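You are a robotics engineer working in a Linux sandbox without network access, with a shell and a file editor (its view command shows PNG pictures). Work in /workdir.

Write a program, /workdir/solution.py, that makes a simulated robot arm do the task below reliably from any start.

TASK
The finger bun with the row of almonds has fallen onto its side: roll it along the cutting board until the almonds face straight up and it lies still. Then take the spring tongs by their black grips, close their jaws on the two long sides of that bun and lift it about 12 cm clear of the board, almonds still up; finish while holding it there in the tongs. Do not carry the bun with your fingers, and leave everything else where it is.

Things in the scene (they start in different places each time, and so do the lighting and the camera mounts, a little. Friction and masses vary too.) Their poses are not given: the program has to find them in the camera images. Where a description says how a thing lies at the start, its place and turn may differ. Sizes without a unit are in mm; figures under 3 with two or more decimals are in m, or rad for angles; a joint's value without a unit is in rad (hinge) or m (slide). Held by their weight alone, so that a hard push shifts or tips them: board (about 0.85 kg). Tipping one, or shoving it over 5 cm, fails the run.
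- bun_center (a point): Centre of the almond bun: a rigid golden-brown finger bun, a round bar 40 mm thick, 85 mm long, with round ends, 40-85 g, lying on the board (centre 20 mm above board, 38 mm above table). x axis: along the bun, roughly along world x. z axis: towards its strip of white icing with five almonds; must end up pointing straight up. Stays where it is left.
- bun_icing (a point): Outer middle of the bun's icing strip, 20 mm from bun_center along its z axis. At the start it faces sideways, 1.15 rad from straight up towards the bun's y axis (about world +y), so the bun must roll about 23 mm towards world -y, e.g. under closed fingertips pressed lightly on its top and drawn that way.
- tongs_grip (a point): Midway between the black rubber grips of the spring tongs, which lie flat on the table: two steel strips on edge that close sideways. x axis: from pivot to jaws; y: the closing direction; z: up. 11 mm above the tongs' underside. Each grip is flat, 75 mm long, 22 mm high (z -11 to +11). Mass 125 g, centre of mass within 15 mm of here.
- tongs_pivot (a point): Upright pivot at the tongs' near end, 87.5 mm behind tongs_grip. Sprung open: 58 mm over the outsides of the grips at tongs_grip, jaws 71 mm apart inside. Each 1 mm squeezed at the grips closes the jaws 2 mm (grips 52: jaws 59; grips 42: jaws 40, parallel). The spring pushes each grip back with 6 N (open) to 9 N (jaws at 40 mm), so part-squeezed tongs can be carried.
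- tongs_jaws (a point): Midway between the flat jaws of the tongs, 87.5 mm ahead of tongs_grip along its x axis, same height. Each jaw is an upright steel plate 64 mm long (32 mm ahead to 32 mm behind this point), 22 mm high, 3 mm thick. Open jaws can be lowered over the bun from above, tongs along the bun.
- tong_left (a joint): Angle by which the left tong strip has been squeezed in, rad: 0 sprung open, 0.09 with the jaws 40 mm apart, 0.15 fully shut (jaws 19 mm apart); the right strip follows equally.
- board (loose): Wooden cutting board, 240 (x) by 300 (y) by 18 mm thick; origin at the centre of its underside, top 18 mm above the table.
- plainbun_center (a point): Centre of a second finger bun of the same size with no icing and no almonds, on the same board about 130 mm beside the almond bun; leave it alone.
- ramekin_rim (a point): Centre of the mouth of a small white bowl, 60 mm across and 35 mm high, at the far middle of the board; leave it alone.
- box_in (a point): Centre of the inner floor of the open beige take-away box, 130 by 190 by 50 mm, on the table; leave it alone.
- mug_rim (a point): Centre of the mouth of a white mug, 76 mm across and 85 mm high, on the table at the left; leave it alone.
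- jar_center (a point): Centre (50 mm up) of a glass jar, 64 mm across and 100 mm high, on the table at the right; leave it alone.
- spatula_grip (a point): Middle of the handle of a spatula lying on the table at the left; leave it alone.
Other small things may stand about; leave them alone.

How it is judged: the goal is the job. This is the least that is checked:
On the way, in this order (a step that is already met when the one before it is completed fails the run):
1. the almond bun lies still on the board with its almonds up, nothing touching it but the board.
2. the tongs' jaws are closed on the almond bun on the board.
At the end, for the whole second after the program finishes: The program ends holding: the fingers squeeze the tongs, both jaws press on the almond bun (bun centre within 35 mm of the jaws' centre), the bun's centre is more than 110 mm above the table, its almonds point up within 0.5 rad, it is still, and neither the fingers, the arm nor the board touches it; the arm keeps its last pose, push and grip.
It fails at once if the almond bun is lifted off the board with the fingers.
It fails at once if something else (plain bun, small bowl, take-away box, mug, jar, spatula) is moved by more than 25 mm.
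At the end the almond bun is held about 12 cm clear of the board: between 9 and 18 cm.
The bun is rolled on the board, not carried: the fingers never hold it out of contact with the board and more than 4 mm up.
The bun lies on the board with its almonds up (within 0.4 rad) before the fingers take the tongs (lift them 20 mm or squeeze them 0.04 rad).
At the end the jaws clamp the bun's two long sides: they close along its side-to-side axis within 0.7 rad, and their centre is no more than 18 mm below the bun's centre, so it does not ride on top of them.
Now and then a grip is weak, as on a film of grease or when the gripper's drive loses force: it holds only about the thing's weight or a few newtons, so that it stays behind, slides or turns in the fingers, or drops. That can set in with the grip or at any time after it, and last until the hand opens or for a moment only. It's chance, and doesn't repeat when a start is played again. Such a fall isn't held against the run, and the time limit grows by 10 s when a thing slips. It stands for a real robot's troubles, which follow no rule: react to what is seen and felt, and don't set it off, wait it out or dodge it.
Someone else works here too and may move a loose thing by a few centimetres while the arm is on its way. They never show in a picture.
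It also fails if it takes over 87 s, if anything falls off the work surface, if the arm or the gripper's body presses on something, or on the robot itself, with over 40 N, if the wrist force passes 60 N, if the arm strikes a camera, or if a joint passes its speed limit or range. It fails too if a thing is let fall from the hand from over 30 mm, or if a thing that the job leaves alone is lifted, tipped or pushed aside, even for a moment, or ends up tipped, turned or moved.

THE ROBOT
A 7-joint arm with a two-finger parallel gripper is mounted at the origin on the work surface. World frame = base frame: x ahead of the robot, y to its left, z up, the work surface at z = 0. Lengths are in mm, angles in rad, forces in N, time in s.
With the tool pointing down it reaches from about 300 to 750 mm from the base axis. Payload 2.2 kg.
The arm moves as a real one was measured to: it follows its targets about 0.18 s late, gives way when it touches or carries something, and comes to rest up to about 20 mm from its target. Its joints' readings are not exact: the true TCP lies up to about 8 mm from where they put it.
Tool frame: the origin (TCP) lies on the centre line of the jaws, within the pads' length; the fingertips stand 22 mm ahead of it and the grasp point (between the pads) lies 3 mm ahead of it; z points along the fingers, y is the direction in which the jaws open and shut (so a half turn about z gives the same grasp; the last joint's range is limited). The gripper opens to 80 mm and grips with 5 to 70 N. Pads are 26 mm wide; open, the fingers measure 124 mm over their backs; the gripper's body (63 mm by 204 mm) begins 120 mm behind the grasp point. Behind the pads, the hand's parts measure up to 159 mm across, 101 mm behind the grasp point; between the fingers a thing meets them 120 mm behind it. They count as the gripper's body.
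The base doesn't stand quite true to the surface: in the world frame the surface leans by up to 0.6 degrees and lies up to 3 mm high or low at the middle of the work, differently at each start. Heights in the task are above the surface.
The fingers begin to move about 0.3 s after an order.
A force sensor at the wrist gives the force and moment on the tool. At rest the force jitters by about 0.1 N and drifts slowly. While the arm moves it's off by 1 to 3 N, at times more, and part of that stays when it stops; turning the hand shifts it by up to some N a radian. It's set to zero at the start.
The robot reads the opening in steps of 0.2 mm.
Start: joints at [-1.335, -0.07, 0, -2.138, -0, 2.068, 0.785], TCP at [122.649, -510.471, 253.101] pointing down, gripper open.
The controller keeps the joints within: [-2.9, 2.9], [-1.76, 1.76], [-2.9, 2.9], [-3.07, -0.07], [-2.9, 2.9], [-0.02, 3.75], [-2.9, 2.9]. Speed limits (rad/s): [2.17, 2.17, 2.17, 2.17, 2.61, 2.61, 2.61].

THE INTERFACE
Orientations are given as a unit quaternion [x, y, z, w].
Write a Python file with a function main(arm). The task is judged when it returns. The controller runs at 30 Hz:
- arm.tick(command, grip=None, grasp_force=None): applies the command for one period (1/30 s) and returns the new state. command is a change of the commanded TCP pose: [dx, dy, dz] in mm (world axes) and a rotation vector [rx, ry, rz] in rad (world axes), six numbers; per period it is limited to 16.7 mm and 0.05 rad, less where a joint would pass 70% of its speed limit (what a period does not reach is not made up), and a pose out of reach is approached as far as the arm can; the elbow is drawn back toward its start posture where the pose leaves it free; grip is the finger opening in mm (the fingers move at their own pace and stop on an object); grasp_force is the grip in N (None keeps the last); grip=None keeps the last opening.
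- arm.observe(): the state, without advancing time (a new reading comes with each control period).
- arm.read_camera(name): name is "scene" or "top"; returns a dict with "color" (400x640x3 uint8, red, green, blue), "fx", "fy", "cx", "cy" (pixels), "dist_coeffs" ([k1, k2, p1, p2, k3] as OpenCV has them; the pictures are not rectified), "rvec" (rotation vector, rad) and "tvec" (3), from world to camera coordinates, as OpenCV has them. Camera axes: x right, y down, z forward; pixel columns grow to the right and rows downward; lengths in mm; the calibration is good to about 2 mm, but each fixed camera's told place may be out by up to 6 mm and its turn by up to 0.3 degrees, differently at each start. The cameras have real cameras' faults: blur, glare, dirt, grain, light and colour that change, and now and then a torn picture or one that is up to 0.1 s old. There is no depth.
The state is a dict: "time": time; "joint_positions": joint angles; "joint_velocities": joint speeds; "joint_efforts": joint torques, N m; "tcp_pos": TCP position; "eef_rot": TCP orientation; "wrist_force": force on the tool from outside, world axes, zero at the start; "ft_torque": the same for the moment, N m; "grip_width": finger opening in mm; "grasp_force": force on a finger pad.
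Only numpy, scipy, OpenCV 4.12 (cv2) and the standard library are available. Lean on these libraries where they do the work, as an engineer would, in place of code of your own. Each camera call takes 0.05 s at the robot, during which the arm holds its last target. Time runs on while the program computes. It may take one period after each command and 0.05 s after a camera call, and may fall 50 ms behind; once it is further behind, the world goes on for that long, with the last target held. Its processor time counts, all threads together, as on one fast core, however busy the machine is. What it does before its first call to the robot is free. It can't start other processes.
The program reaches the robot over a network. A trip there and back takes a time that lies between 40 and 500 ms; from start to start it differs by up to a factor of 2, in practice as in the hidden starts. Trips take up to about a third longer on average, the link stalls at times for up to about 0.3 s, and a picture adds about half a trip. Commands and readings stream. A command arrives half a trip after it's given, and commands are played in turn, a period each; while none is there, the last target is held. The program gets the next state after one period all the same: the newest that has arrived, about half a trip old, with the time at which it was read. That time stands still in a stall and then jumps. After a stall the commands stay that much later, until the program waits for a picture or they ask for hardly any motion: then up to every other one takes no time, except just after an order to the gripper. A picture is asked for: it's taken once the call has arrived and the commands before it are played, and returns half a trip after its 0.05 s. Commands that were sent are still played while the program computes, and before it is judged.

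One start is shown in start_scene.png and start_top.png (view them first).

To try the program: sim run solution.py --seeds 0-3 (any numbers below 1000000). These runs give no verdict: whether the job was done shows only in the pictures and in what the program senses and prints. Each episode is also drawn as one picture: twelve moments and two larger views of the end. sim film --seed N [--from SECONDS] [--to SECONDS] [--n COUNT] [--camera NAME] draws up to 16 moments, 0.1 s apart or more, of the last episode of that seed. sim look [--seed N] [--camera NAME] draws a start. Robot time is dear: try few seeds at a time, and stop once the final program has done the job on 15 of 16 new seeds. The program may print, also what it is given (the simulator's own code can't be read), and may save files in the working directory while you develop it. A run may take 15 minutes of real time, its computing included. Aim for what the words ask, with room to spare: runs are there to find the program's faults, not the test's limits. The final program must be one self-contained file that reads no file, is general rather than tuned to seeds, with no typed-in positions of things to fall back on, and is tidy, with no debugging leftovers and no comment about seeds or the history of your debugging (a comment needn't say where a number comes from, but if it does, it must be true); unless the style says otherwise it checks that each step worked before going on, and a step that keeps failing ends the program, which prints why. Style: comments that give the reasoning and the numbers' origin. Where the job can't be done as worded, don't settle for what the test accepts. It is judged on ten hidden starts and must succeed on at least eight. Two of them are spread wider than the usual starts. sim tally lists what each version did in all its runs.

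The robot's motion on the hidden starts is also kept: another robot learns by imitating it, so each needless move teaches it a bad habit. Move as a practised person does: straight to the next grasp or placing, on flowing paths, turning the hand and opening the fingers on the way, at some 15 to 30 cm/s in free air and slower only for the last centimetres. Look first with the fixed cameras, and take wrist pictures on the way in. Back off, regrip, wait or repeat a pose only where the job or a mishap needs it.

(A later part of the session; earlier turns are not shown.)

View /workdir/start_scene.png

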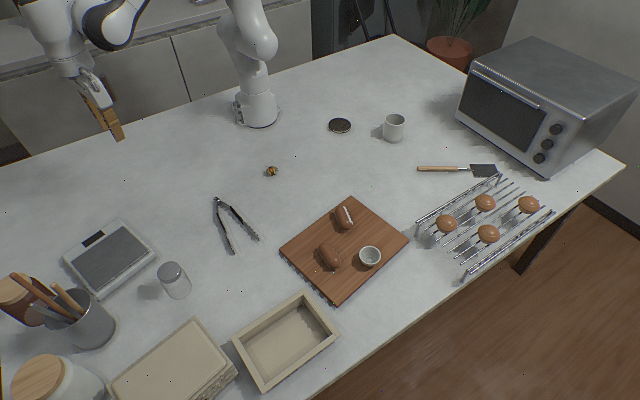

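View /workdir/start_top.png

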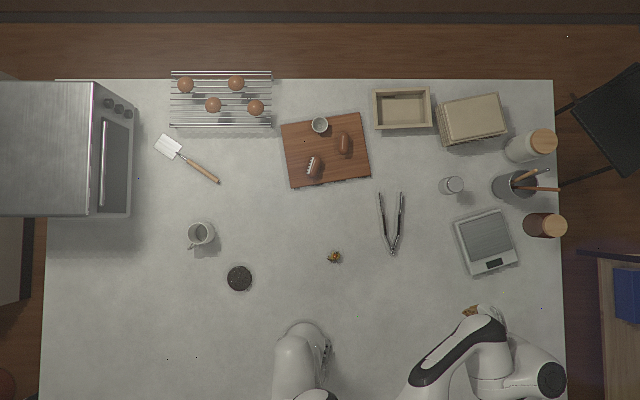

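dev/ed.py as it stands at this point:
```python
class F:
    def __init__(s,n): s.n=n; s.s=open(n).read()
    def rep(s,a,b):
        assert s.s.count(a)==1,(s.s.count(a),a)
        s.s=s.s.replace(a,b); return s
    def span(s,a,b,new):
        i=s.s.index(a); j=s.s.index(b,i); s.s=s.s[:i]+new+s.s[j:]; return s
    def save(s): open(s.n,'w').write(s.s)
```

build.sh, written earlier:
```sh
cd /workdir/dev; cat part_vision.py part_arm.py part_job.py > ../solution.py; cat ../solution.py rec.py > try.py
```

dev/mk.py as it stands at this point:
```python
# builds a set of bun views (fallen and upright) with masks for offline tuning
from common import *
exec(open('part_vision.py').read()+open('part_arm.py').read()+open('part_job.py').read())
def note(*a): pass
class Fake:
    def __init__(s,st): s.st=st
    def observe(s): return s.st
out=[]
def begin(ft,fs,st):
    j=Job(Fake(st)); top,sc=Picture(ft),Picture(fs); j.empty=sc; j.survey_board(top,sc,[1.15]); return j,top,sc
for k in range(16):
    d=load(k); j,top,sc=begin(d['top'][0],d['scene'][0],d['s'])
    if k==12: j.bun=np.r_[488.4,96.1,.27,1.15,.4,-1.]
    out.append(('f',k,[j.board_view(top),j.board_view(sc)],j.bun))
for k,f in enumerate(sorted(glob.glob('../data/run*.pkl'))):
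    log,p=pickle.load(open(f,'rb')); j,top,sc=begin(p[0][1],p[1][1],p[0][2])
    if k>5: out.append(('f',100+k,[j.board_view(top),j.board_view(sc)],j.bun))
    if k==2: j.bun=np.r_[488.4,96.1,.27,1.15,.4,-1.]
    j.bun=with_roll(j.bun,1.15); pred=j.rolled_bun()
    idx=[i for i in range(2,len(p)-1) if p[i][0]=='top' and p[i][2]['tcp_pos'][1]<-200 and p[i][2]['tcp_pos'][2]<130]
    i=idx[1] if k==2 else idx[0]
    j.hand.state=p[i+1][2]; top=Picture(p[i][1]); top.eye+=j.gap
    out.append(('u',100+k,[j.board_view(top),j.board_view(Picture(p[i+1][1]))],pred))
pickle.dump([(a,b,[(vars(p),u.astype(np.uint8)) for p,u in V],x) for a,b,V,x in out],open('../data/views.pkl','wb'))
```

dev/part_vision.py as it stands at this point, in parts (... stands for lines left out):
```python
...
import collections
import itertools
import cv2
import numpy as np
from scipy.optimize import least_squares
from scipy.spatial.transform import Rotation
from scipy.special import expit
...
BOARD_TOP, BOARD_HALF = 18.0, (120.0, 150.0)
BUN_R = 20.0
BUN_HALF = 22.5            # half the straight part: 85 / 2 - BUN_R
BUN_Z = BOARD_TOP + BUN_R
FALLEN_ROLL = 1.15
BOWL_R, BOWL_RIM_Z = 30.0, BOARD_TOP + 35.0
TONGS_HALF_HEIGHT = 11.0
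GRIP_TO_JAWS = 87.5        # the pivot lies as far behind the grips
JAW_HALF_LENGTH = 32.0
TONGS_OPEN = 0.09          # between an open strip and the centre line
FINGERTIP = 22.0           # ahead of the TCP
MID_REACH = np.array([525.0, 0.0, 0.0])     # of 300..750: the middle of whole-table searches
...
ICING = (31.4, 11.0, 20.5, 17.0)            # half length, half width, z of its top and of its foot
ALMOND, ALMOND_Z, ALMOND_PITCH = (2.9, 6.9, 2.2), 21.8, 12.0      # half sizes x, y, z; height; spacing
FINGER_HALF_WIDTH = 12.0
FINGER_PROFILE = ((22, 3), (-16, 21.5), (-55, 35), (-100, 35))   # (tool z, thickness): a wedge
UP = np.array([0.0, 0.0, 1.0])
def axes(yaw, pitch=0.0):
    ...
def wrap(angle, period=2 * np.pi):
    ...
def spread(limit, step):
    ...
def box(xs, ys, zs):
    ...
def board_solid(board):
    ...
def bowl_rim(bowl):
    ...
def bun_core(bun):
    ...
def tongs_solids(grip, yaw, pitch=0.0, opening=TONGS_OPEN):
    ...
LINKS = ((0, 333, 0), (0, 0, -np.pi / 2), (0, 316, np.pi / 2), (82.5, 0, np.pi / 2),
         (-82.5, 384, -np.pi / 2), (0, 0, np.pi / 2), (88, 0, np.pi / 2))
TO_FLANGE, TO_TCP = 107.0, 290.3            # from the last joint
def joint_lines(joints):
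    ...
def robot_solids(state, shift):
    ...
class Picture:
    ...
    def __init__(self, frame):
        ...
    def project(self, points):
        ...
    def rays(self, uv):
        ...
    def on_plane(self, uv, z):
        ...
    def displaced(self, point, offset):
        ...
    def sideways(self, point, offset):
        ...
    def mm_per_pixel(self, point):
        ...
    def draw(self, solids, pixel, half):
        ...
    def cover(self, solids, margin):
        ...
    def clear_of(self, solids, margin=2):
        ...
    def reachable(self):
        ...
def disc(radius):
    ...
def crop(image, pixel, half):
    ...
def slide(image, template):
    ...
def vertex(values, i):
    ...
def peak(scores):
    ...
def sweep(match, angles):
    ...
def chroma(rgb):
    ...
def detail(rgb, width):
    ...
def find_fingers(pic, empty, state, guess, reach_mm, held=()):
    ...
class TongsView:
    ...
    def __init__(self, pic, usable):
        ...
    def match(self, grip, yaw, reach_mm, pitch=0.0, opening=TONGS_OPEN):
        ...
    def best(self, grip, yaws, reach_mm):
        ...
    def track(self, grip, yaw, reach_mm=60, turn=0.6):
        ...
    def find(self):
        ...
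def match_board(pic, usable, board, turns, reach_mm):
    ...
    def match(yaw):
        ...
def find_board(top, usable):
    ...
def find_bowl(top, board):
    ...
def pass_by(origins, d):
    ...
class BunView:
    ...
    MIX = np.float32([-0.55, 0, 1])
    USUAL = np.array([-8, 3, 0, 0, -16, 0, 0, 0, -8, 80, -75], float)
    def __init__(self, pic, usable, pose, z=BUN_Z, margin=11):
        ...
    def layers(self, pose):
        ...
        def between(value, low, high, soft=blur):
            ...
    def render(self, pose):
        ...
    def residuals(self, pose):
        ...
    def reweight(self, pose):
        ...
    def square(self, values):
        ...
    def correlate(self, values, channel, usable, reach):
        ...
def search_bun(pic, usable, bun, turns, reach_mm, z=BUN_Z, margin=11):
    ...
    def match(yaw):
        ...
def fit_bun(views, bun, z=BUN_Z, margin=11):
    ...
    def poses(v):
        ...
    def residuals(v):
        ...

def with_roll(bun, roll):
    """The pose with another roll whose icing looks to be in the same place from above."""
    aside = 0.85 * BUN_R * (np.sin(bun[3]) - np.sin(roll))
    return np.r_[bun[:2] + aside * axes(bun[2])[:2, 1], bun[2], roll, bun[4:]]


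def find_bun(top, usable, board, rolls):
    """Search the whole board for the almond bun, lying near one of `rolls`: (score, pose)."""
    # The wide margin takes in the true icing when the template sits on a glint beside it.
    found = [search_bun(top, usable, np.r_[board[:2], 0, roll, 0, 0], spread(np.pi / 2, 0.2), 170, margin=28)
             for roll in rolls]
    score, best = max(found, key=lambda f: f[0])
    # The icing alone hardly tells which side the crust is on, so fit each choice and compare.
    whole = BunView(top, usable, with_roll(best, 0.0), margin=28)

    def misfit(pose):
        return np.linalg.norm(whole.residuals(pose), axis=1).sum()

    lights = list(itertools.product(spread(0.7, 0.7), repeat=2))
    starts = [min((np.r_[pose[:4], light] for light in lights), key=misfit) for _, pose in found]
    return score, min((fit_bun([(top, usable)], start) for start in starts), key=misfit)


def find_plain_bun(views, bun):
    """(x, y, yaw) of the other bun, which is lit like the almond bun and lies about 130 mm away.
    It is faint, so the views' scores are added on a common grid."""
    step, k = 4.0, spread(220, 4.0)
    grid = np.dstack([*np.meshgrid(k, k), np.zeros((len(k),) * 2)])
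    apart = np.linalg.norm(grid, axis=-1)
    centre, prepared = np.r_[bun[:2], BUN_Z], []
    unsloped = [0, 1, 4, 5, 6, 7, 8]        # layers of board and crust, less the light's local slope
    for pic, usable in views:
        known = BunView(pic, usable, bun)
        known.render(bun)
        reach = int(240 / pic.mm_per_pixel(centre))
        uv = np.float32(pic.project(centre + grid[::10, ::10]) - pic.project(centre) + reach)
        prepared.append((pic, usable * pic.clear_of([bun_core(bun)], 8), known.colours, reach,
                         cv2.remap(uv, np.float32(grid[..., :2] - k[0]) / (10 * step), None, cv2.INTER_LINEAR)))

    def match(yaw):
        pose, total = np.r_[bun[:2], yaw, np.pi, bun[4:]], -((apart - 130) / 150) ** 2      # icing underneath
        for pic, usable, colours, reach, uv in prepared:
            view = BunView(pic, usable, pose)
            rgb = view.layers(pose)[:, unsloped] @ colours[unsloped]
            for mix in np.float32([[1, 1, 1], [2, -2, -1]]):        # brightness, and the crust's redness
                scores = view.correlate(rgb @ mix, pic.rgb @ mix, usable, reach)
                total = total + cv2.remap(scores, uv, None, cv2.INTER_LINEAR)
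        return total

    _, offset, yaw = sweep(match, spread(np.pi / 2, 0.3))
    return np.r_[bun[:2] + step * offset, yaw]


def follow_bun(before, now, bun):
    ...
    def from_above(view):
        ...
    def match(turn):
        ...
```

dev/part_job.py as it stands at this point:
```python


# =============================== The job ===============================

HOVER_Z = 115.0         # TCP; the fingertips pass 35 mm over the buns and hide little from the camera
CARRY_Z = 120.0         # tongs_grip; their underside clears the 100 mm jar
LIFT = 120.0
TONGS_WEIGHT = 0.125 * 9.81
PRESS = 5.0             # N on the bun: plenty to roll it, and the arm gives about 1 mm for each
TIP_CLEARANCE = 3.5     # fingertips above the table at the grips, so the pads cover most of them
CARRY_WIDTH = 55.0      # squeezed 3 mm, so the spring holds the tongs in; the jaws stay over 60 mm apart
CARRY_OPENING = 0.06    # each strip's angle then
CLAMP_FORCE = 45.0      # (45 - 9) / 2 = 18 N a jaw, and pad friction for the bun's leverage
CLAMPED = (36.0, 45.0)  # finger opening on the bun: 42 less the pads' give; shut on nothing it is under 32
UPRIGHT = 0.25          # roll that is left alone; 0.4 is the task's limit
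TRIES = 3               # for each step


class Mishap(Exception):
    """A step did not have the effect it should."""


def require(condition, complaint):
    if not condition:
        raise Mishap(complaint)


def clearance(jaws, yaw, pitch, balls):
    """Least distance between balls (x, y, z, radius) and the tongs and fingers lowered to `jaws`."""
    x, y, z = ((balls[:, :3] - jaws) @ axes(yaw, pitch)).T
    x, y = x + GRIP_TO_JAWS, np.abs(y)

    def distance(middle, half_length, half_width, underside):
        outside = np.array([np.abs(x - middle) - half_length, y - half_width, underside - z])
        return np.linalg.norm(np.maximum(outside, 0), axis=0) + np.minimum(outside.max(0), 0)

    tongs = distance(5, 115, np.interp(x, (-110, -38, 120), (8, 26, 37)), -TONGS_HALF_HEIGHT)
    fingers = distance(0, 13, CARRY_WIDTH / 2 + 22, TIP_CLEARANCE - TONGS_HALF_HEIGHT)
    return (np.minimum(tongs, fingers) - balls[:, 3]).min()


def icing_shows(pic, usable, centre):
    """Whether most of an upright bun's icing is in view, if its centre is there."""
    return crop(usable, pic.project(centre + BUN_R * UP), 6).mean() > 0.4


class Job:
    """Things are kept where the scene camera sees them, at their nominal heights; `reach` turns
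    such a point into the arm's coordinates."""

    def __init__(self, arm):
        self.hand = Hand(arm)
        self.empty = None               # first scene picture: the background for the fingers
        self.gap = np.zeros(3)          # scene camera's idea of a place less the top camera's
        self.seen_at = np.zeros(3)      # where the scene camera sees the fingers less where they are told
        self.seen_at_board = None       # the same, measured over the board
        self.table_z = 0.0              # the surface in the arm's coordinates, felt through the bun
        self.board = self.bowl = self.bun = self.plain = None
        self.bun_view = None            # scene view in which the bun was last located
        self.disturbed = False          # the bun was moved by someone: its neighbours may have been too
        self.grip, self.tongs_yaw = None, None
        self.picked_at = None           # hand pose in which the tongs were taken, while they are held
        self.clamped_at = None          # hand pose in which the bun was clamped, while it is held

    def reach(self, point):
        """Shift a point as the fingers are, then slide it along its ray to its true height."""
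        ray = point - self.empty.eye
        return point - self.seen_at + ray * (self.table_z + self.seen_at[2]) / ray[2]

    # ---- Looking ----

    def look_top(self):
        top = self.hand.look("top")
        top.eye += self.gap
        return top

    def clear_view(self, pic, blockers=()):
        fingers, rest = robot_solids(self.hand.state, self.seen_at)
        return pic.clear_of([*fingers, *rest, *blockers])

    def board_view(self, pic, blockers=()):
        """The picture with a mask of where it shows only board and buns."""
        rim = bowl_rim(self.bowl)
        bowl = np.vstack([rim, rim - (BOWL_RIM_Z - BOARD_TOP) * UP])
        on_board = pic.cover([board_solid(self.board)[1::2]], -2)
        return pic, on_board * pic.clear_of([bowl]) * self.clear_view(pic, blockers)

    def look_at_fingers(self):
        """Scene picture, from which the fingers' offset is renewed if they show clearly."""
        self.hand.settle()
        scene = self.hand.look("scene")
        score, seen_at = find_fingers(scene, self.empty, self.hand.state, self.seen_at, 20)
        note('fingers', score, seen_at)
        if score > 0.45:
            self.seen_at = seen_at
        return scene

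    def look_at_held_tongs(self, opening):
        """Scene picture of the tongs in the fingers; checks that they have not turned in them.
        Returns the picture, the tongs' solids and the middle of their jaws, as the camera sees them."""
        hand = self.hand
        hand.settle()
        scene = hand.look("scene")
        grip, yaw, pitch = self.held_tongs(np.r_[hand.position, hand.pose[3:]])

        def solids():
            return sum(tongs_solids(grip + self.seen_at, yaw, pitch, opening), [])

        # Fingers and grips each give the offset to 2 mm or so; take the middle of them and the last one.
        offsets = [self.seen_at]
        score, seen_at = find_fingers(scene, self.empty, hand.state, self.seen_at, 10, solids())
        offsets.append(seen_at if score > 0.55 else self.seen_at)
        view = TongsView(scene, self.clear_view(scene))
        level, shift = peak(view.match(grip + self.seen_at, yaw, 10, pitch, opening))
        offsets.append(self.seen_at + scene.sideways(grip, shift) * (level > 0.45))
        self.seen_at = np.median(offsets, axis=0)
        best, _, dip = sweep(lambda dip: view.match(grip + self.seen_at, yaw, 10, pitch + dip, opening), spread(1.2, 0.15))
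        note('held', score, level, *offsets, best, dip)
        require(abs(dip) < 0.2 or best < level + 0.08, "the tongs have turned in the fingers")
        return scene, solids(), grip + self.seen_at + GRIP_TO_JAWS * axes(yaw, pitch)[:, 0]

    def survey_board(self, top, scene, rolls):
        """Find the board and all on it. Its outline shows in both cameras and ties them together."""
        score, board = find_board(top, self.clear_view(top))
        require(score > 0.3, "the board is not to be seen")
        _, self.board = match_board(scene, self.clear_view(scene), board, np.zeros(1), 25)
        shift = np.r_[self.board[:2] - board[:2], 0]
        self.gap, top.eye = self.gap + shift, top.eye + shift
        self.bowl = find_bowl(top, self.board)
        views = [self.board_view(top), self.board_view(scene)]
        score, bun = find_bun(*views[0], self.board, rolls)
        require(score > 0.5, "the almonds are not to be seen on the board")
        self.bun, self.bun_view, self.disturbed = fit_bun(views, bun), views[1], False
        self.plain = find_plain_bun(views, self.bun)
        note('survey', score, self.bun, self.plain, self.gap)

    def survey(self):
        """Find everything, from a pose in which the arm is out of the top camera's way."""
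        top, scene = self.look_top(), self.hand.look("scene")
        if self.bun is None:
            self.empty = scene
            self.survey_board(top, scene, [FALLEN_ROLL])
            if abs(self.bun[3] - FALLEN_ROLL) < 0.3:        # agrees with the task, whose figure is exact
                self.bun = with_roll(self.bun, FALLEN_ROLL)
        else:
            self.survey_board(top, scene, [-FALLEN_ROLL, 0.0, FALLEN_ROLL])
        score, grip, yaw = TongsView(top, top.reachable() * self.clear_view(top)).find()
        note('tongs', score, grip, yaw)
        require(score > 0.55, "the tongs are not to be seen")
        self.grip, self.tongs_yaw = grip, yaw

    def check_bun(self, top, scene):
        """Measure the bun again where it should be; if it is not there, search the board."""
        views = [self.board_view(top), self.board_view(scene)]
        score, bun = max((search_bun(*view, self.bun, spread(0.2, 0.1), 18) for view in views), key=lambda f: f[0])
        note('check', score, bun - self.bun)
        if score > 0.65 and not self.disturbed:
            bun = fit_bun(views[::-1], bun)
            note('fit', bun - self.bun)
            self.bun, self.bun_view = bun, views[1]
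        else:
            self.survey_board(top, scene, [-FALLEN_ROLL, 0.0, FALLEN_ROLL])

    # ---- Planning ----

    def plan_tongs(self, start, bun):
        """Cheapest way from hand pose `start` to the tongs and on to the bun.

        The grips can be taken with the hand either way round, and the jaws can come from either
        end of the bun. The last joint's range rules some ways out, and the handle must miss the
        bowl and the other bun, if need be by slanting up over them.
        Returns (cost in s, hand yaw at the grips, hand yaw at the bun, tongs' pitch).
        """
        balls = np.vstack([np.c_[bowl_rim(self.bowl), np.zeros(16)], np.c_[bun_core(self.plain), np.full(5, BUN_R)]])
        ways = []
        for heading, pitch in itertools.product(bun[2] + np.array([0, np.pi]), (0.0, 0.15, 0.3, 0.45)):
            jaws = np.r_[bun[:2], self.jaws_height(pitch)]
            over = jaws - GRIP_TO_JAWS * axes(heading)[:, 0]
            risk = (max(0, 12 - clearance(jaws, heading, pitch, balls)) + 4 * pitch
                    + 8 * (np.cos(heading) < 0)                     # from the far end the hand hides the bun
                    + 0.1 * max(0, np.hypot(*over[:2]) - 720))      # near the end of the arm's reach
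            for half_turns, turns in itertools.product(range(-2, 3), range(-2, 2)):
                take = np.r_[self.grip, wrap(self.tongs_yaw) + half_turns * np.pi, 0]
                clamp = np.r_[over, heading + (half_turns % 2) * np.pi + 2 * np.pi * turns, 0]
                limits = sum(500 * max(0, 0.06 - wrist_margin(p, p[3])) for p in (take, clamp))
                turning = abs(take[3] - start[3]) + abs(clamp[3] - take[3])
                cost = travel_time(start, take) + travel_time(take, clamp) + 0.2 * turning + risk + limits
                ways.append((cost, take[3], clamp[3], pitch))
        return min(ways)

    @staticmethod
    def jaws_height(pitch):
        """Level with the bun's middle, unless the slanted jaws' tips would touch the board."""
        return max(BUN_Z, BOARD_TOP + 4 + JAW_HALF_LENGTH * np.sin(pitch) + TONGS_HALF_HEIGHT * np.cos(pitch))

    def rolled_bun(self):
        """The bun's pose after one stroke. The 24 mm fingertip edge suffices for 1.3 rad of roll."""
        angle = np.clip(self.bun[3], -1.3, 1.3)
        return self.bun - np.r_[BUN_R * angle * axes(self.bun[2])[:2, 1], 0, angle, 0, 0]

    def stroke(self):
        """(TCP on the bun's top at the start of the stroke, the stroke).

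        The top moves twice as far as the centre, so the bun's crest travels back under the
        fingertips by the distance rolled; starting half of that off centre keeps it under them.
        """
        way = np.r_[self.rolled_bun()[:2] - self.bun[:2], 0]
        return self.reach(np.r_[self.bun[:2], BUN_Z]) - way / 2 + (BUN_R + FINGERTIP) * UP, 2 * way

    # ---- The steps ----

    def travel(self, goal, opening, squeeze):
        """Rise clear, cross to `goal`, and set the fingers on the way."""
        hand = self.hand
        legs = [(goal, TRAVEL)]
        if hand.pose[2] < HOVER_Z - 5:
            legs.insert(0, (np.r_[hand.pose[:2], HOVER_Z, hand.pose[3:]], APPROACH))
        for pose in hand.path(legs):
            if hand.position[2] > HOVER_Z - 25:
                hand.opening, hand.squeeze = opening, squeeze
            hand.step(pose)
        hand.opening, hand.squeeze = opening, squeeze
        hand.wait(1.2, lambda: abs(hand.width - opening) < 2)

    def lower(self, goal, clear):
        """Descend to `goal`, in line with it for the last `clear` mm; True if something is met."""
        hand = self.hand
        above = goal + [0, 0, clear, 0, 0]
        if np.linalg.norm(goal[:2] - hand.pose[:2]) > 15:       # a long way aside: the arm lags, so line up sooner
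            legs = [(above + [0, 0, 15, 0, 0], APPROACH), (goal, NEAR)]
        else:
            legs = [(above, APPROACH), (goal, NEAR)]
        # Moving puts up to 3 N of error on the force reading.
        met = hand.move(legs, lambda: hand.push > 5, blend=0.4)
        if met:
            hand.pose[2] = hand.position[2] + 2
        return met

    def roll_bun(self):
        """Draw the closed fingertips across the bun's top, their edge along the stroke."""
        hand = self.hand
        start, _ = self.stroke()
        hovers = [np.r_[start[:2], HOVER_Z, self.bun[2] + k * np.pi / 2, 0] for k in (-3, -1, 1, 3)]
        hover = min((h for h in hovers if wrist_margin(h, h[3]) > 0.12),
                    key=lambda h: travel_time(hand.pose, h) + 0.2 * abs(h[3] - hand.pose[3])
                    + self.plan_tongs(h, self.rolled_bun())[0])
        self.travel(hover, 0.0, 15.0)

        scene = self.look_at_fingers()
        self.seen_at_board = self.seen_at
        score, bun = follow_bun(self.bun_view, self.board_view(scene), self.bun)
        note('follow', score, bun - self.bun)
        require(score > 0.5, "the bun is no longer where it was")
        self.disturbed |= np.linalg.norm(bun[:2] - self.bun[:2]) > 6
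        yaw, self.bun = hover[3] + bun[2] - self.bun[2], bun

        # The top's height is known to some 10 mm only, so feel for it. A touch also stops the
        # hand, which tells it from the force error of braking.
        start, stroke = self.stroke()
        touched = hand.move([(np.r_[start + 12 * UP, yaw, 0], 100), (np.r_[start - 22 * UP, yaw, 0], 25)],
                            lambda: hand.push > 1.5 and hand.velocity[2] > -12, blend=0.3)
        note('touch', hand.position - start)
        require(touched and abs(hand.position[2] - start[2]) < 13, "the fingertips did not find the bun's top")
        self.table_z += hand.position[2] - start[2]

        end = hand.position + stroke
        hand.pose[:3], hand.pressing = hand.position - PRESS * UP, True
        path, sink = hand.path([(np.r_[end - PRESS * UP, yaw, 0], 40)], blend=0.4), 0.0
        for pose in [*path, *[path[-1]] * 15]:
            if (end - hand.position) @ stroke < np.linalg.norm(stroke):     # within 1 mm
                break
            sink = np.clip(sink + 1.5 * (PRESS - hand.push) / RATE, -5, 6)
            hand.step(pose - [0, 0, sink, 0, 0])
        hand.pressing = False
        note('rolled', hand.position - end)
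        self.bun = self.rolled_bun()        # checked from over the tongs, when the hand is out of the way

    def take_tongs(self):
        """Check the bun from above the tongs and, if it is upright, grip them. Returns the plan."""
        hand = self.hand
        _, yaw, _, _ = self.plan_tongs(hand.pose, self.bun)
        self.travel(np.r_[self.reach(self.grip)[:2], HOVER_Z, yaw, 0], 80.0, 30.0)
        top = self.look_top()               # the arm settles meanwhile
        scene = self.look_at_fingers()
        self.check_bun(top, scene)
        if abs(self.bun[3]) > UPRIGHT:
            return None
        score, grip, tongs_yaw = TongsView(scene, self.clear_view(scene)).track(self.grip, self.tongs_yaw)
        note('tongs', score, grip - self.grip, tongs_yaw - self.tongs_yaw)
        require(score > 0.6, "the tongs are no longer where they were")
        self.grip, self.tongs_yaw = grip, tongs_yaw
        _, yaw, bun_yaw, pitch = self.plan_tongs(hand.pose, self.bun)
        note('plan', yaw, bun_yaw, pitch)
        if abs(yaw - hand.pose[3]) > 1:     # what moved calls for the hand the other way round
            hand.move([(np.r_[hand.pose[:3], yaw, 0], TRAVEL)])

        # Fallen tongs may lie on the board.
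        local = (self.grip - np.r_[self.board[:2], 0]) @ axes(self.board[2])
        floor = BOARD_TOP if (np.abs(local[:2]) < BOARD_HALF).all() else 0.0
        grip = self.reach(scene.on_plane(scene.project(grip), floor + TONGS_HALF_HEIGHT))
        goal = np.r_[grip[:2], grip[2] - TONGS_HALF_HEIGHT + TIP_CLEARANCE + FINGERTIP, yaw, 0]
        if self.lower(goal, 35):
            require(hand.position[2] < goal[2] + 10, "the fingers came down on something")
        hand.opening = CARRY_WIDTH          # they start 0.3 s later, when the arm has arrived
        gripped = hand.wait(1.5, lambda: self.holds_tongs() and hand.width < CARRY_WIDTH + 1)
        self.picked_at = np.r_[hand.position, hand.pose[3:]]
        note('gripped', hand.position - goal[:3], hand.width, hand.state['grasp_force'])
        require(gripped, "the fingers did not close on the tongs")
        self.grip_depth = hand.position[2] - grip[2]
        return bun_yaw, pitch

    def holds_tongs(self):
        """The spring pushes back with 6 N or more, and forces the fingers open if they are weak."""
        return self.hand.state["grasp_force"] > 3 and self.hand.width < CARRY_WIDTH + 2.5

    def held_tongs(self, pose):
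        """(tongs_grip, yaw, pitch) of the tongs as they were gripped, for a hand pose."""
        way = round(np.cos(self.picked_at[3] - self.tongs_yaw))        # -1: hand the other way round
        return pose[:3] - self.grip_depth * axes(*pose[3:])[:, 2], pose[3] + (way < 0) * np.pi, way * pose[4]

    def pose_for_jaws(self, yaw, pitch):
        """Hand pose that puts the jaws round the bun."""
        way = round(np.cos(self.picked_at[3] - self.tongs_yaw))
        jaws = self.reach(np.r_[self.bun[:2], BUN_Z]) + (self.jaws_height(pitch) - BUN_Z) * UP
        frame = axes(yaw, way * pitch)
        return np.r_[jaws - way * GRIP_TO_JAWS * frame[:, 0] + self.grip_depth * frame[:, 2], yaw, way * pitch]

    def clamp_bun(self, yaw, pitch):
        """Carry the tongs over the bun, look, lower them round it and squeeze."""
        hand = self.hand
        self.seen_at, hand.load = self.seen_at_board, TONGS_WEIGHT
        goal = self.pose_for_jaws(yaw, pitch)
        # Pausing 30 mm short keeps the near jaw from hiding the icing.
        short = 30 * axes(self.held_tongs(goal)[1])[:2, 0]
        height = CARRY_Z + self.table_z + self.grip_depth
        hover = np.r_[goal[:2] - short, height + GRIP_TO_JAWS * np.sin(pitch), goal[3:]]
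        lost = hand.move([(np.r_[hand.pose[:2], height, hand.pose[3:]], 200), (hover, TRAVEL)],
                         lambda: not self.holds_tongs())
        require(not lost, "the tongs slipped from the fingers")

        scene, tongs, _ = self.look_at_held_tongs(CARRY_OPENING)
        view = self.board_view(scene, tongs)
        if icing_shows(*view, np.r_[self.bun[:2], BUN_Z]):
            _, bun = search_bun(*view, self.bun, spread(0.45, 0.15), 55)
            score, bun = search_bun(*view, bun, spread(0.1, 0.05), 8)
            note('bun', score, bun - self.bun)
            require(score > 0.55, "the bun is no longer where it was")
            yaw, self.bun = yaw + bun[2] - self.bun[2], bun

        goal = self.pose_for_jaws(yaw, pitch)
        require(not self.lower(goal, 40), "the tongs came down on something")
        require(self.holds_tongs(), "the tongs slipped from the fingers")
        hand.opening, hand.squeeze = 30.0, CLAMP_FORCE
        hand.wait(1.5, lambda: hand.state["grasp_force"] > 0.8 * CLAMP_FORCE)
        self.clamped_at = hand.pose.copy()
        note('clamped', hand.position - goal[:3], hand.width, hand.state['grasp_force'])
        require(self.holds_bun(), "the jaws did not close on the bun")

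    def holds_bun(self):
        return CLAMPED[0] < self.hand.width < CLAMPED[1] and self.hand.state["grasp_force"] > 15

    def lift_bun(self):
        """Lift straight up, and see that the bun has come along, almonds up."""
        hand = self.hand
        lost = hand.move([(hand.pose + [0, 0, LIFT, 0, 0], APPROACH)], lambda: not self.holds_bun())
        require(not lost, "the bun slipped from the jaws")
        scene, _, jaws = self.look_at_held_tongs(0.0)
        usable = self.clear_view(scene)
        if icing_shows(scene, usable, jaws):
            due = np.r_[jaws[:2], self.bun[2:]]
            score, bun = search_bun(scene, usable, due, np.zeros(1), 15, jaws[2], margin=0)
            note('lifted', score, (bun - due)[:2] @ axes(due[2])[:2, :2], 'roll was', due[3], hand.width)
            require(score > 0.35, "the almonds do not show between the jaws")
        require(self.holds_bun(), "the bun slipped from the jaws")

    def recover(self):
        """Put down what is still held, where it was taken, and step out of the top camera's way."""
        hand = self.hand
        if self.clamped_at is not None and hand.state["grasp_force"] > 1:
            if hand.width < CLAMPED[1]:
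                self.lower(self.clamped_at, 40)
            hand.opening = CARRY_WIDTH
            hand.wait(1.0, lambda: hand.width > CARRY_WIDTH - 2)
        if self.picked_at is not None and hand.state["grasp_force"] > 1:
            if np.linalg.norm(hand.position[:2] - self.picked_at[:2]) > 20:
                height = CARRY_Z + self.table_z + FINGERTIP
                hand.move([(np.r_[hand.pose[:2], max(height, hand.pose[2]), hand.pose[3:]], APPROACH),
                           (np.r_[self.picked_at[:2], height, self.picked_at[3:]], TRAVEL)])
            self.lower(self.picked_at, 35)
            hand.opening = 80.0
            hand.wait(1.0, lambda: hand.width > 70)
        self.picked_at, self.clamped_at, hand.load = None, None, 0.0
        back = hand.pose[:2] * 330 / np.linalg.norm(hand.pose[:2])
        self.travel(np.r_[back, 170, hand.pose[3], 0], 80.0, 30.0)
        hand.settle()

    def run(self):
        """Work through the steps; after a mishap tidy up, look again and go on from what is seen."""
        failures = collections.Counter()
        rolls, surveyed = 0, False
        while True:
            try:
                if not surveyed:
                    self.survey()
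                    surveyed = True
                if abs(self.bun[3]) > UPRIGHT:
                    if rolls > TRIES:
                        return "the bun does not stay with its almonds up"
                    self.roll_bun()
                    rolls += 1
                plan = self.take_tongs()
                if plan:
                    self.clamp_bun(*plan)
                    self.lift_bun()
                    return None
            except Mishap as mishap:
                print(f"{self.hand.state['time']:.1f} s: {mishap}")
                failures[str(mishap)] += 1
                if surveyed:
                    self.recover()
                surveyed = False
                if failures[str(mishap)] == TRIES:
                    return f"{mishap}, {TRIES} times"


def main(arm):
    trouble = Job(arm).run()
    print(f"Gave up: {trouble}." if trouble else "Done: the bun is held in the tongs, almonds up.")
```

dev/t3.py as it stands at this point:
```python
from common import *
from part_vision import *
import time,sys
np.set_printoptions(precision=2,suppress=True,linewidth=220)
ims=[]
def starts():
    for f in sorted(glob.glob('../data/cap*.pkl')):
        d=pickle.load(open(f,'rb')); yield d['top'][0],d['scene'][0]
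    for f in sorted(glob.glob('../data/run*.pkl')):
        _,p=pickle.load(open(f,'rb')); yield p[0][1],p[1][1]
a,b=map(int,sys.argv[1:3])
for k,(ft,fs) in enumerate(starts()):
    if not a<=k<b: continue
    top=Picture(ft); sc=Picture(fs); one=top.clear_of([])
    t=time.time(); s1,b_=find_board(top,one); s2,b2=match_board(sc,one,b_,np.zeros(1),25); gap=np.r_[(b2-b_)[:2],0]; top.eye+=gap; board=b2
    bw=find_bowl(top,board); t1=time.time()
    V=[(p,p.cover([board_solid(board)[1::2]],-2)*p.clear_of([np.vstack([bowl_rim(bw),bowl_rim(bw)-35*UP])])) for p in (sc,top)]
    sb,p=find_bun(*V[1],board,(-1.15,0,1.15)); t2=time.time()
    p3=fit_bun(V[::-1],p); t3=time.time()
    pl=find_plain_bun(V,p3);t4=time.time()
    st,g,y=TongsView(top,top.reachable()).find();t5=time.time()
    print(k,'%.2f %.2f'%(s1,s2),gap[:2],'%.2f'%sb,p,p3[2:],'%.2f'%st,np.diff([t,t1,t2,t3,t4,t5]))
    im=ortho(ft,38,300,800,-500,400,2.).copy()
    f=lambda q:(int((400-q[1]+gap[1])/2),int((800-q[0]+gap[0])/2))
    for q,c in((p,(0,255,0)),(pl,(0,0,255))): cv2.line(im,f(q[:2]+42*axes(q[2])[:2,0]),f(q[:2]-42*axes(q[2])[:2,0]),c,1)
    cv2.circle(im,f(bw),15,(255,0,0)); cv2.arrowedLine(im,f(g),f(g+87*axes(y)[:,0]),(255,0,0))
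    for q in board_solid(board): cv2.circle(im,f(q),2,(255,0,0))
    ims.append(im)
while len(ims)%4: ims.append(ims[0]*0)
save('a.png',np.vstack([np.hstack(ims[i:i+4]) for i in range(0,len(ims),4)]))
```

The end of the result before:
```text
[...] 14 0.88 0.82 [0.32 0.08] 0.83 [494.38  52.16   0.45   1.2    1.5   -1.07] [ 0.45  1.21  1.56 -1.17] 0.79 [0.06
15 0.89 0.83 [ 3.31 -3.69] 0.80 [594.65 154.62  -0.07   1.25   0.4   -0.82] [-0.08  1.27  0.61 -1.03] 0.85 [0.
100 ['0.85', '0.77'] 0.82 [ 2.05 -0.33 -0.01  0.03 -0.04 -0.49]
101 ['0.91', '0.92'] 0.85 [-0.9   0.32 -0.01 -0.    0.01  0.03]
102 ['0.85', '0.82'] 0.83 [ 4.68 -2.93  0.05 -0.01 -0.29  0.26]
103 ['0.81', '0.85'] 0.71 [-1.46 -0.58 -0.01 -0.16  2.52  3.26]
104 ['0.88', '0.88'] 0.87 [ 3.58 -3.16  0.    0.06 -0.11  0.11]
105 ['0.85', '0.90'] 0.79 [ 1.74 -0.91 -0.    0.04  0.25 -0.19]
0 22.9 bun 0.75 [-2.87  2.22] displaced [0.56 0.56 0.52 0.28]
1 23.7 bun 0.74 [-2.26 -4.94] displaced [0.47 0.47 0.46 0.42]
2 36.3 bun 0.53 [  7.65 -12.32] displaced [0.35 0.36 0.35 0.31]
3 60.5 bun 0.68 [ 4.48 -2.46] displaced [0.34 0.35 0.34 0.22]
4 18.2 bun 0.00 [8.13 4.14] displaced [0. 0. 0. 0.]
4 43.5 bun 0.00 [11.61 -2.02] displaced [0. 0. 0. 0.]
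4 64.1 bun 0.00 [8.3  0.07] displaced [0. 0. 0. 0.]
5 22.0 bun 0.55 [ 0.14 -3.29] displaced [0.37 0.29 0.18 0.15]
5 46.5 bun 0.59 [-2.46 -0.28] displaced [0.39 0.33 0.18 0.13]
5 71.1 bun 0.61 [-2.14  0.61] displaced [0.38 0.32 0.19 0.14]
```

```bash
cd /workdir/dev; python3 - <<'E'
from ed import F
f=F('part_vision.py')
f.span("def find_bun(","def find_plain_bun",'''def find_bun(views, board, rolls):
    """Search the whole board in the first view for the almond bun, lying near one of `rolls`:
    (score, pose)."""
    # The wide margin takes in the true icing when the template sits on a glint beside it.
    found = [search_bun(*views[0], np.r_[board[:2], 0, roll, 0, 0], spread(np.pi / 2, 0.2), 170, margin=28)
             for roll in rolls]
    score, best = max(found, key=lambda f: f[0])
    # From above the icing hardly tells which side the crust is on, so compare the choices in all views.
    patches = [BunView(*view, with_roll(best, 0.0), margin=28) for view in views]

    def misfit(pose):
        return sum(np.log(1 + np.linalg.norm(patch.residuals(pose), axis=1).sum()) for patch in patches)

    lights = list(itertools.product(spread(0.7, 0.7), repeat=2))
    starts = [min((np.r_[pose[:4], light] for light in lights), key=misfit) for _, pose in found]
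    return score, min((fit_bun(views, start) for start in starts), key=misfit)


''').save()
f=F('part_job.py')
f.rep("find_bun(*views[0], self.board, rolls)","find_bun(views, self.board, rolls)").rep("= fit_bun(views, bun), views[1], False","= bun, views[1], False").save()
F('t3.py').rep("find_bun(*V[1],board,(-1.15,0,1.15))","find_bun(V[::-1],board,(-1.15,0,1.15))").rep("p3=fit_bun(V[::-1],p)","p3=find_bun(V[::-1],board,(1.15,))[1]").save()
E
OMP_NUM_THREADS=1 python3 t3.py 0 16 | cut -c1-170; sh build.sh; cd ..; sim run dev/try.py --seeds 0,4,9,12
```

```text
0 0.62 0.80 [-15.23   4.74] 0.75 [502.6  117.33   0.87   1.18  -0.33   0.79] [ 0.87  1.18 -0.39  0.81] 0.81 [0.06 0.52 0.15 0.12 0.25]
1 0.89 0.80 [  6.84 -10.64] 0.86 [531.48  68.    -0.59   1.18  -0.67   0.12] [-0.59  1.18 -0.67  0.12] 0.85 [0.06 0.45 0.12 0.12 0.24]
2 0.89 0.82 [-9.87  1.43] 0.78 [601.6  110.96  -0.26   1.17   0.14   0.99] [-0.26  1.17  0.14  0.99] 0.87 [0.06 0.45 0.14 0.11 0.24]
3 0.89 0.83 [2.35 0.99] 0.85 [574.89  44.27   0.3    1.18   0.83   0.8 ] [0.3  1.18 0.83 0.8 ] 0.78 [0.06 0.47 0.13 0.11 0.24]
4 0.87 0.81 [-5.71  4.75] 0.79 [504.01 -43.3   -1.06   1.24  -0.56  -0.14] [-1.06  1.24 -0.56 -0.14] 0.87 [0.06 0.4  0.13 0.11 0.24]
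5 0.86 0.79 [-0.24 -3.06] 0.86 [555.8   62.55   0.14   1.17  -0.12   1.08] [ 0.14  1.17 -0.12  1.08] 0.85 [0.06 0.47 0.12 0.11 0.23]
6 0.91 0.86 [0.75 6.41] 0.83 [448.37 207.05   0.62   1.16  -0.84  -0.1 ] [ 0.62  1.16 -0.84 -0.1 ] 0.87 [0.06 0.44 0.11 0.11 0.24]
7 0.88 0.75 [-3.68  6.88] 0.86 [535.82 -64.58   0.24   1.2    0.7    0.14] [0.24 1.2  0.7  0.14] 0.83 [0.06 0.46 0.13 0.12 0.24]
8 0.87 0.82 [ 8.74 -2.95] 0.86 [556.89 183.38   0.17   1.16  -0.17  -0.73] [ 0.17  1.16 -0.17 -0.73] 0.84 [0.06 0.46 0.13 0.11 0.24]
9 0.86 0.77 [-10.91   1.64] 0.73 [531.51 210.25   0.71   1.1   -0.44   0.71] [ 0.71  1.1  -0.44  0.71] 0.86 [0.06 0.42 0.13 0.11 0.24]
10 0.88 0.81 [2.44 6.13] 0.88 [625.68  -4.56  -0.07   1.18  -0.72   0.53] [-0.07  1.18 -0.72  0.53] 0.87 [0.06 0.47 0.13 0.12 0.24]
11 0.83 0.82 [ 3.94 -5.08] 0.82 [499.45  95.04   0.03   1.22  -0.11  -0.55] [ 0.03  1.22 -0.11 -0.55] 0.84 [0.06 0.4  0.12 0.11 0.24]
12 0.89 0.80 [ 6.12 -9.47] 0.67 [489.26  94.1    0.28   1.25   0.25  -1.1 ] [ 0.28  1.25  0.25 -1.1 ] 0.87 [0.06 0.45 0.14 0.12 0.24]
13 0.87 0.77 [-7.   -3.96] 0.78 [575.95  66.58  -0.67   1.18  -0.07   0.56] [-0.67  1.18 -0.07  0.56] 0.88 [0.06 0.45 0.13 0.12 0.25]
14 0.88 0.82 [0.32 0.08] 0.83 [494.19  52.15   0.44   1.2    0.78  -0.64] [ 0.44  1.2   0.78 -0.64] 0.79 [0.06 0.45 0.12 0.12 0.25]
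15 0.89 0.83 [ 3.31 -3.69] 0.80 [594.47 155.26  -0.07   1.18   0.38  -0.81] [-0.07  1.18  0.38 -0.81] 0.85 [0.06 0.52 0.17 0.12 0.26]
seed 0: ran (20.93 s, 0.89 s of it while the program computed)
  peaks (forces smoothed over 0.04 s; joint_speed as a share of its limit): {'wrist_N': 4.25, 'joint_speed': 0.6}
  printed:
    0.0 survey 0.65 [502.55 117.31   0.87   1.18  -0.39   0.81] [493.65 212.56   0.03] [-15.23   4.74   0.  ]
    0.0 tongs 0.81 [ 443.47 -264.2    11.  ] 3.10
    4.8 fingers 0.64 [-9.88  1.39  7.66]
    4.8 follow 0.88 [-0.41  0.23 -0.04  0.    0.    0.  ]
    5.9 touch [-1.79 -1.22  5.71]
    7.4 rolled [-0.46  0.42  0.07]
    10.0 fingers 0.77 [-4.62  5.93  6.23]
    10.0 check 0.87 [ 1.12 -1.11  0.05  0.    0.    0.  ]
    10.0 fit [ 0.56 -0.36  0.03 -0.05 -0.19  0.02]
    10.0 tongs 0.85 [ 1.26 -4.09  0.  ] -0.00
    10.0 plan 3.10 0.86 0.00
    12.3 gripped [-1.64  1.28 -0.31] 55.73 5.73
    15.3 held 0.74 0.74 [-9.88  1.39  7.66] [-6.64  2.89  6.13] [-6.72 -0.7   4.39] 0.74 -0.01
    15.3 bun 0.85 [-0.09 -0.24 -0.01  0.    0.    0.  ]
    17.8 clamped [-0.59  0.18 -0.05] 39.41 45.02
    19.3 held 0.76 0.77 [-6.72  1.39  6.13] [-6.32 -0.41  4.95] [-8.93 -3.7   5.13] 0.79 0.01
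    19.3 lifted 0.63 [ 2.48 -0.26] roll was -0.05 39.41
    Done: the bun is held in the tongs, almonds up.
    run 6
seed 4: ran (21.01 s, 0.93 s of it while the program computed)
  peaks (forces smoothed over 0.04 s; joint_speed as a share of its limit): {'wrist_N': 4.88, 'joint_speed': 0.36}
  printed:
    0.0 survey 0.79 [504.01 -43.3   -1.06   1.24  -0.56  -0.14] [606.19  43.09  -0.48] [-5.71  4.75  0.  ]
    0.0 tongs 0.87 [ 495.66 -345.16   11.  ] 2.85
    4.3 fingers 0.85 [-6.7   0.15  5.18]
    4.3 follow 0.97 [-0.09 -0.16 -0.    0.    0.    0.  ]
    5.6 touch [-0.59 -0.53  5.5 ]
    7.3 rolled [ 2.12 -3.37 -1.11]
    9.6 fingers 0.82 [-3.83  5.84  5.89]
    9.6 check 0.89 [ 6.18 -3.6   0.    0.    0.    0.  ]
    9.6 fit [ 5.3  -3.59  0.01  0.04 -0.4   0.02]
    9.6 tongs 0.83 [ 3.24 -4.22  0.  ] 0.00
    9.6 plan -0.29 2.09 0.00
    12.0 gripped [-0.36  0.19 -0.23] 55.42 6.05
    15.2 held 0.83 0.63 [-6.7   0.15  5.18] [-6.7   0.43  5.33] [-6.11 -0.12  4.6 ] 0.63 0.05
    15.2 bun 0.94 [-0.18 -0.09  0.    0.    0.    0.  ]
    17.8 clamped [-1.   -0.49 -0.26] 39.41 44.99
    19.3 held 0.84 0.47 [-6.7   0.15  5.18] [-6.58 -1.12  4.45] [-7.09 -0.64  5.08] 0.48 -0.01
    19.3 lifted 0.77 [-0.04  0.05] roll was 0.04 39.41
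    Done: the bun is held in the tongs, almonds up.
    run 8
seed 9: ran (23.39 s, 0.92 s of it while the program computed)
  peaks (forces smoothed over 0.04 s; joint_speed as a share of its limit): {'wrist_N': 5.61, 'joint_speed': 0.55}; upsets: ['tongs was moved 22 mm at 10.7 s']
  printed:
    0.0 survey 0.73 [531.51 210.25   0.71   1.1   -0.44   0.71] [555.86  66.38   0.11] [-10.91   1.64   0.  ]
    0.0 tongs 0.86 [ 553.97 -409.99   11.  ] 1.06
    5.1 fingers 0.88 [-6.2  -2.13  3.45]
    5.1 follow 0.95 [-0.03  0.04 -0.01  0.    0.    0.  ]
    6.4 touch [-0.36 -2.95  1.62]
    8.0 rolled [-0.65  0.63 -0.72]
    11.4 fingers 0.77 [-2.2   7.87  5.75]
    11.4 check 0.89 [ 0.41 -0.06  0.02  0.    0.    0.  ]
    11.4 fit [ 1.28 -0.7   0.01 -0.04 -0.16  0.37]
    11.4 tongs 0.90 [-16.28 -11.52   0.  ] -0.01
    11.4 plan 1.05 0.70 0.00
    14.2 gripped [ 0.64 -0.62  1.21] 55.58 6.00
    17.5 held 0.78 0.73 [-6.2  -2.13  3.45] [-3.2   2.65  3.75] [-5.35  2.2   5.1 ] 0.74 0.00
    17.5 bun 0.89 [-0.13 -0.27 -0.01  0.    0.    0.  ]
    20.1 clamped [-0.45 -0.38 -0.44] 39.56 36.92
    21.7 held 0.75 0.75 [-5.35  2.2   3.75] [-3.97  0.06  1.61] [-7.16 -1.04  3.38] 0.75 0.02
    21.7 lifted 0.44 [ 2.35 -7.68] roll was -0.04 39.41
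    Done: the bun is held in the tongs, almonds up.
    run 9
seed 12: ran (21.56 s, 0.93 s of it while the program computed)
  peaks (forces smoothed over 0.04 s; joint_speed as a share of its limit): {'wrist_N': 5.23, 'joint_speed': 0.45}
  printed:
    0.0 survey 0.67 [489.26  94.1    0.28   1.25   0.25  -1.1 ] [486.95 258.28   0.34] [ 6.12 -9.47  0.  ]
    0.0 tongs 0.87 [ 575.36 -294.92   11.  ] 1.34
    4.6 fingers 0.81 [ 1.58 -3.78 -2.87]
    4.6 follow 0.90 [ 0.4  -0.03 -0.    0.    0.    0.  ]
    6.1 touch [ 0.04 -1.88  2.8 ]
    7.7 rolled [ 0.06  0.58 -0.94]
    10.3 fingers 0.79 [-0.63  2.25  1.49]
    10.3 check 0.88 [0.45 0.38 0.   0.   0.   0.  ]
    10.3 fit [ 2.14  0.9   0.01 -0.04 -0.15  0.53]
    10.3 tongs 0.90 [-1.13  3.75  0.  ] -0.01
    10.3 plan 1.33 0.28 0.00
    12.8 gripped [-0.16  0.48  1.79] 55.73 6.13
    15.9 held 0.87 0.57 [ 1.58 -3.78 -2.87] [ 1.99 -4.12 -3.31] [11.32  1.42 -7.16] 0.57 -0.14
    15.9 bun 0.94 [ 0.36 -0.91 -0.    0.    0.    0.  ]
    18.4 clamped [-0.46 -1.25  1.  ] 39.41 44.95
    19.9 held 0.81 0.62 [ 1.99 -3.78 -3.31] [ 2.79 -3.06 -3.53] [10.71  1.68 -6.78] 0.62 0.06
    19.9 lifted 0.49 [  3.64 -14.65] roll was -0.04 39.41
    Done: the bun is held in the tongs, almonds up.
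    run 7
seed 0 drawn, picture: /workdir/pics/film_39_0.png
seed 4 drawn, picture: /workdir/pics/film_39_4.png
seed 9 drawn, picture: /workdir/pics/film_39_9.png
seed 12 drawn, picture: /workdir/pics/film_39_12.png
4 run
```

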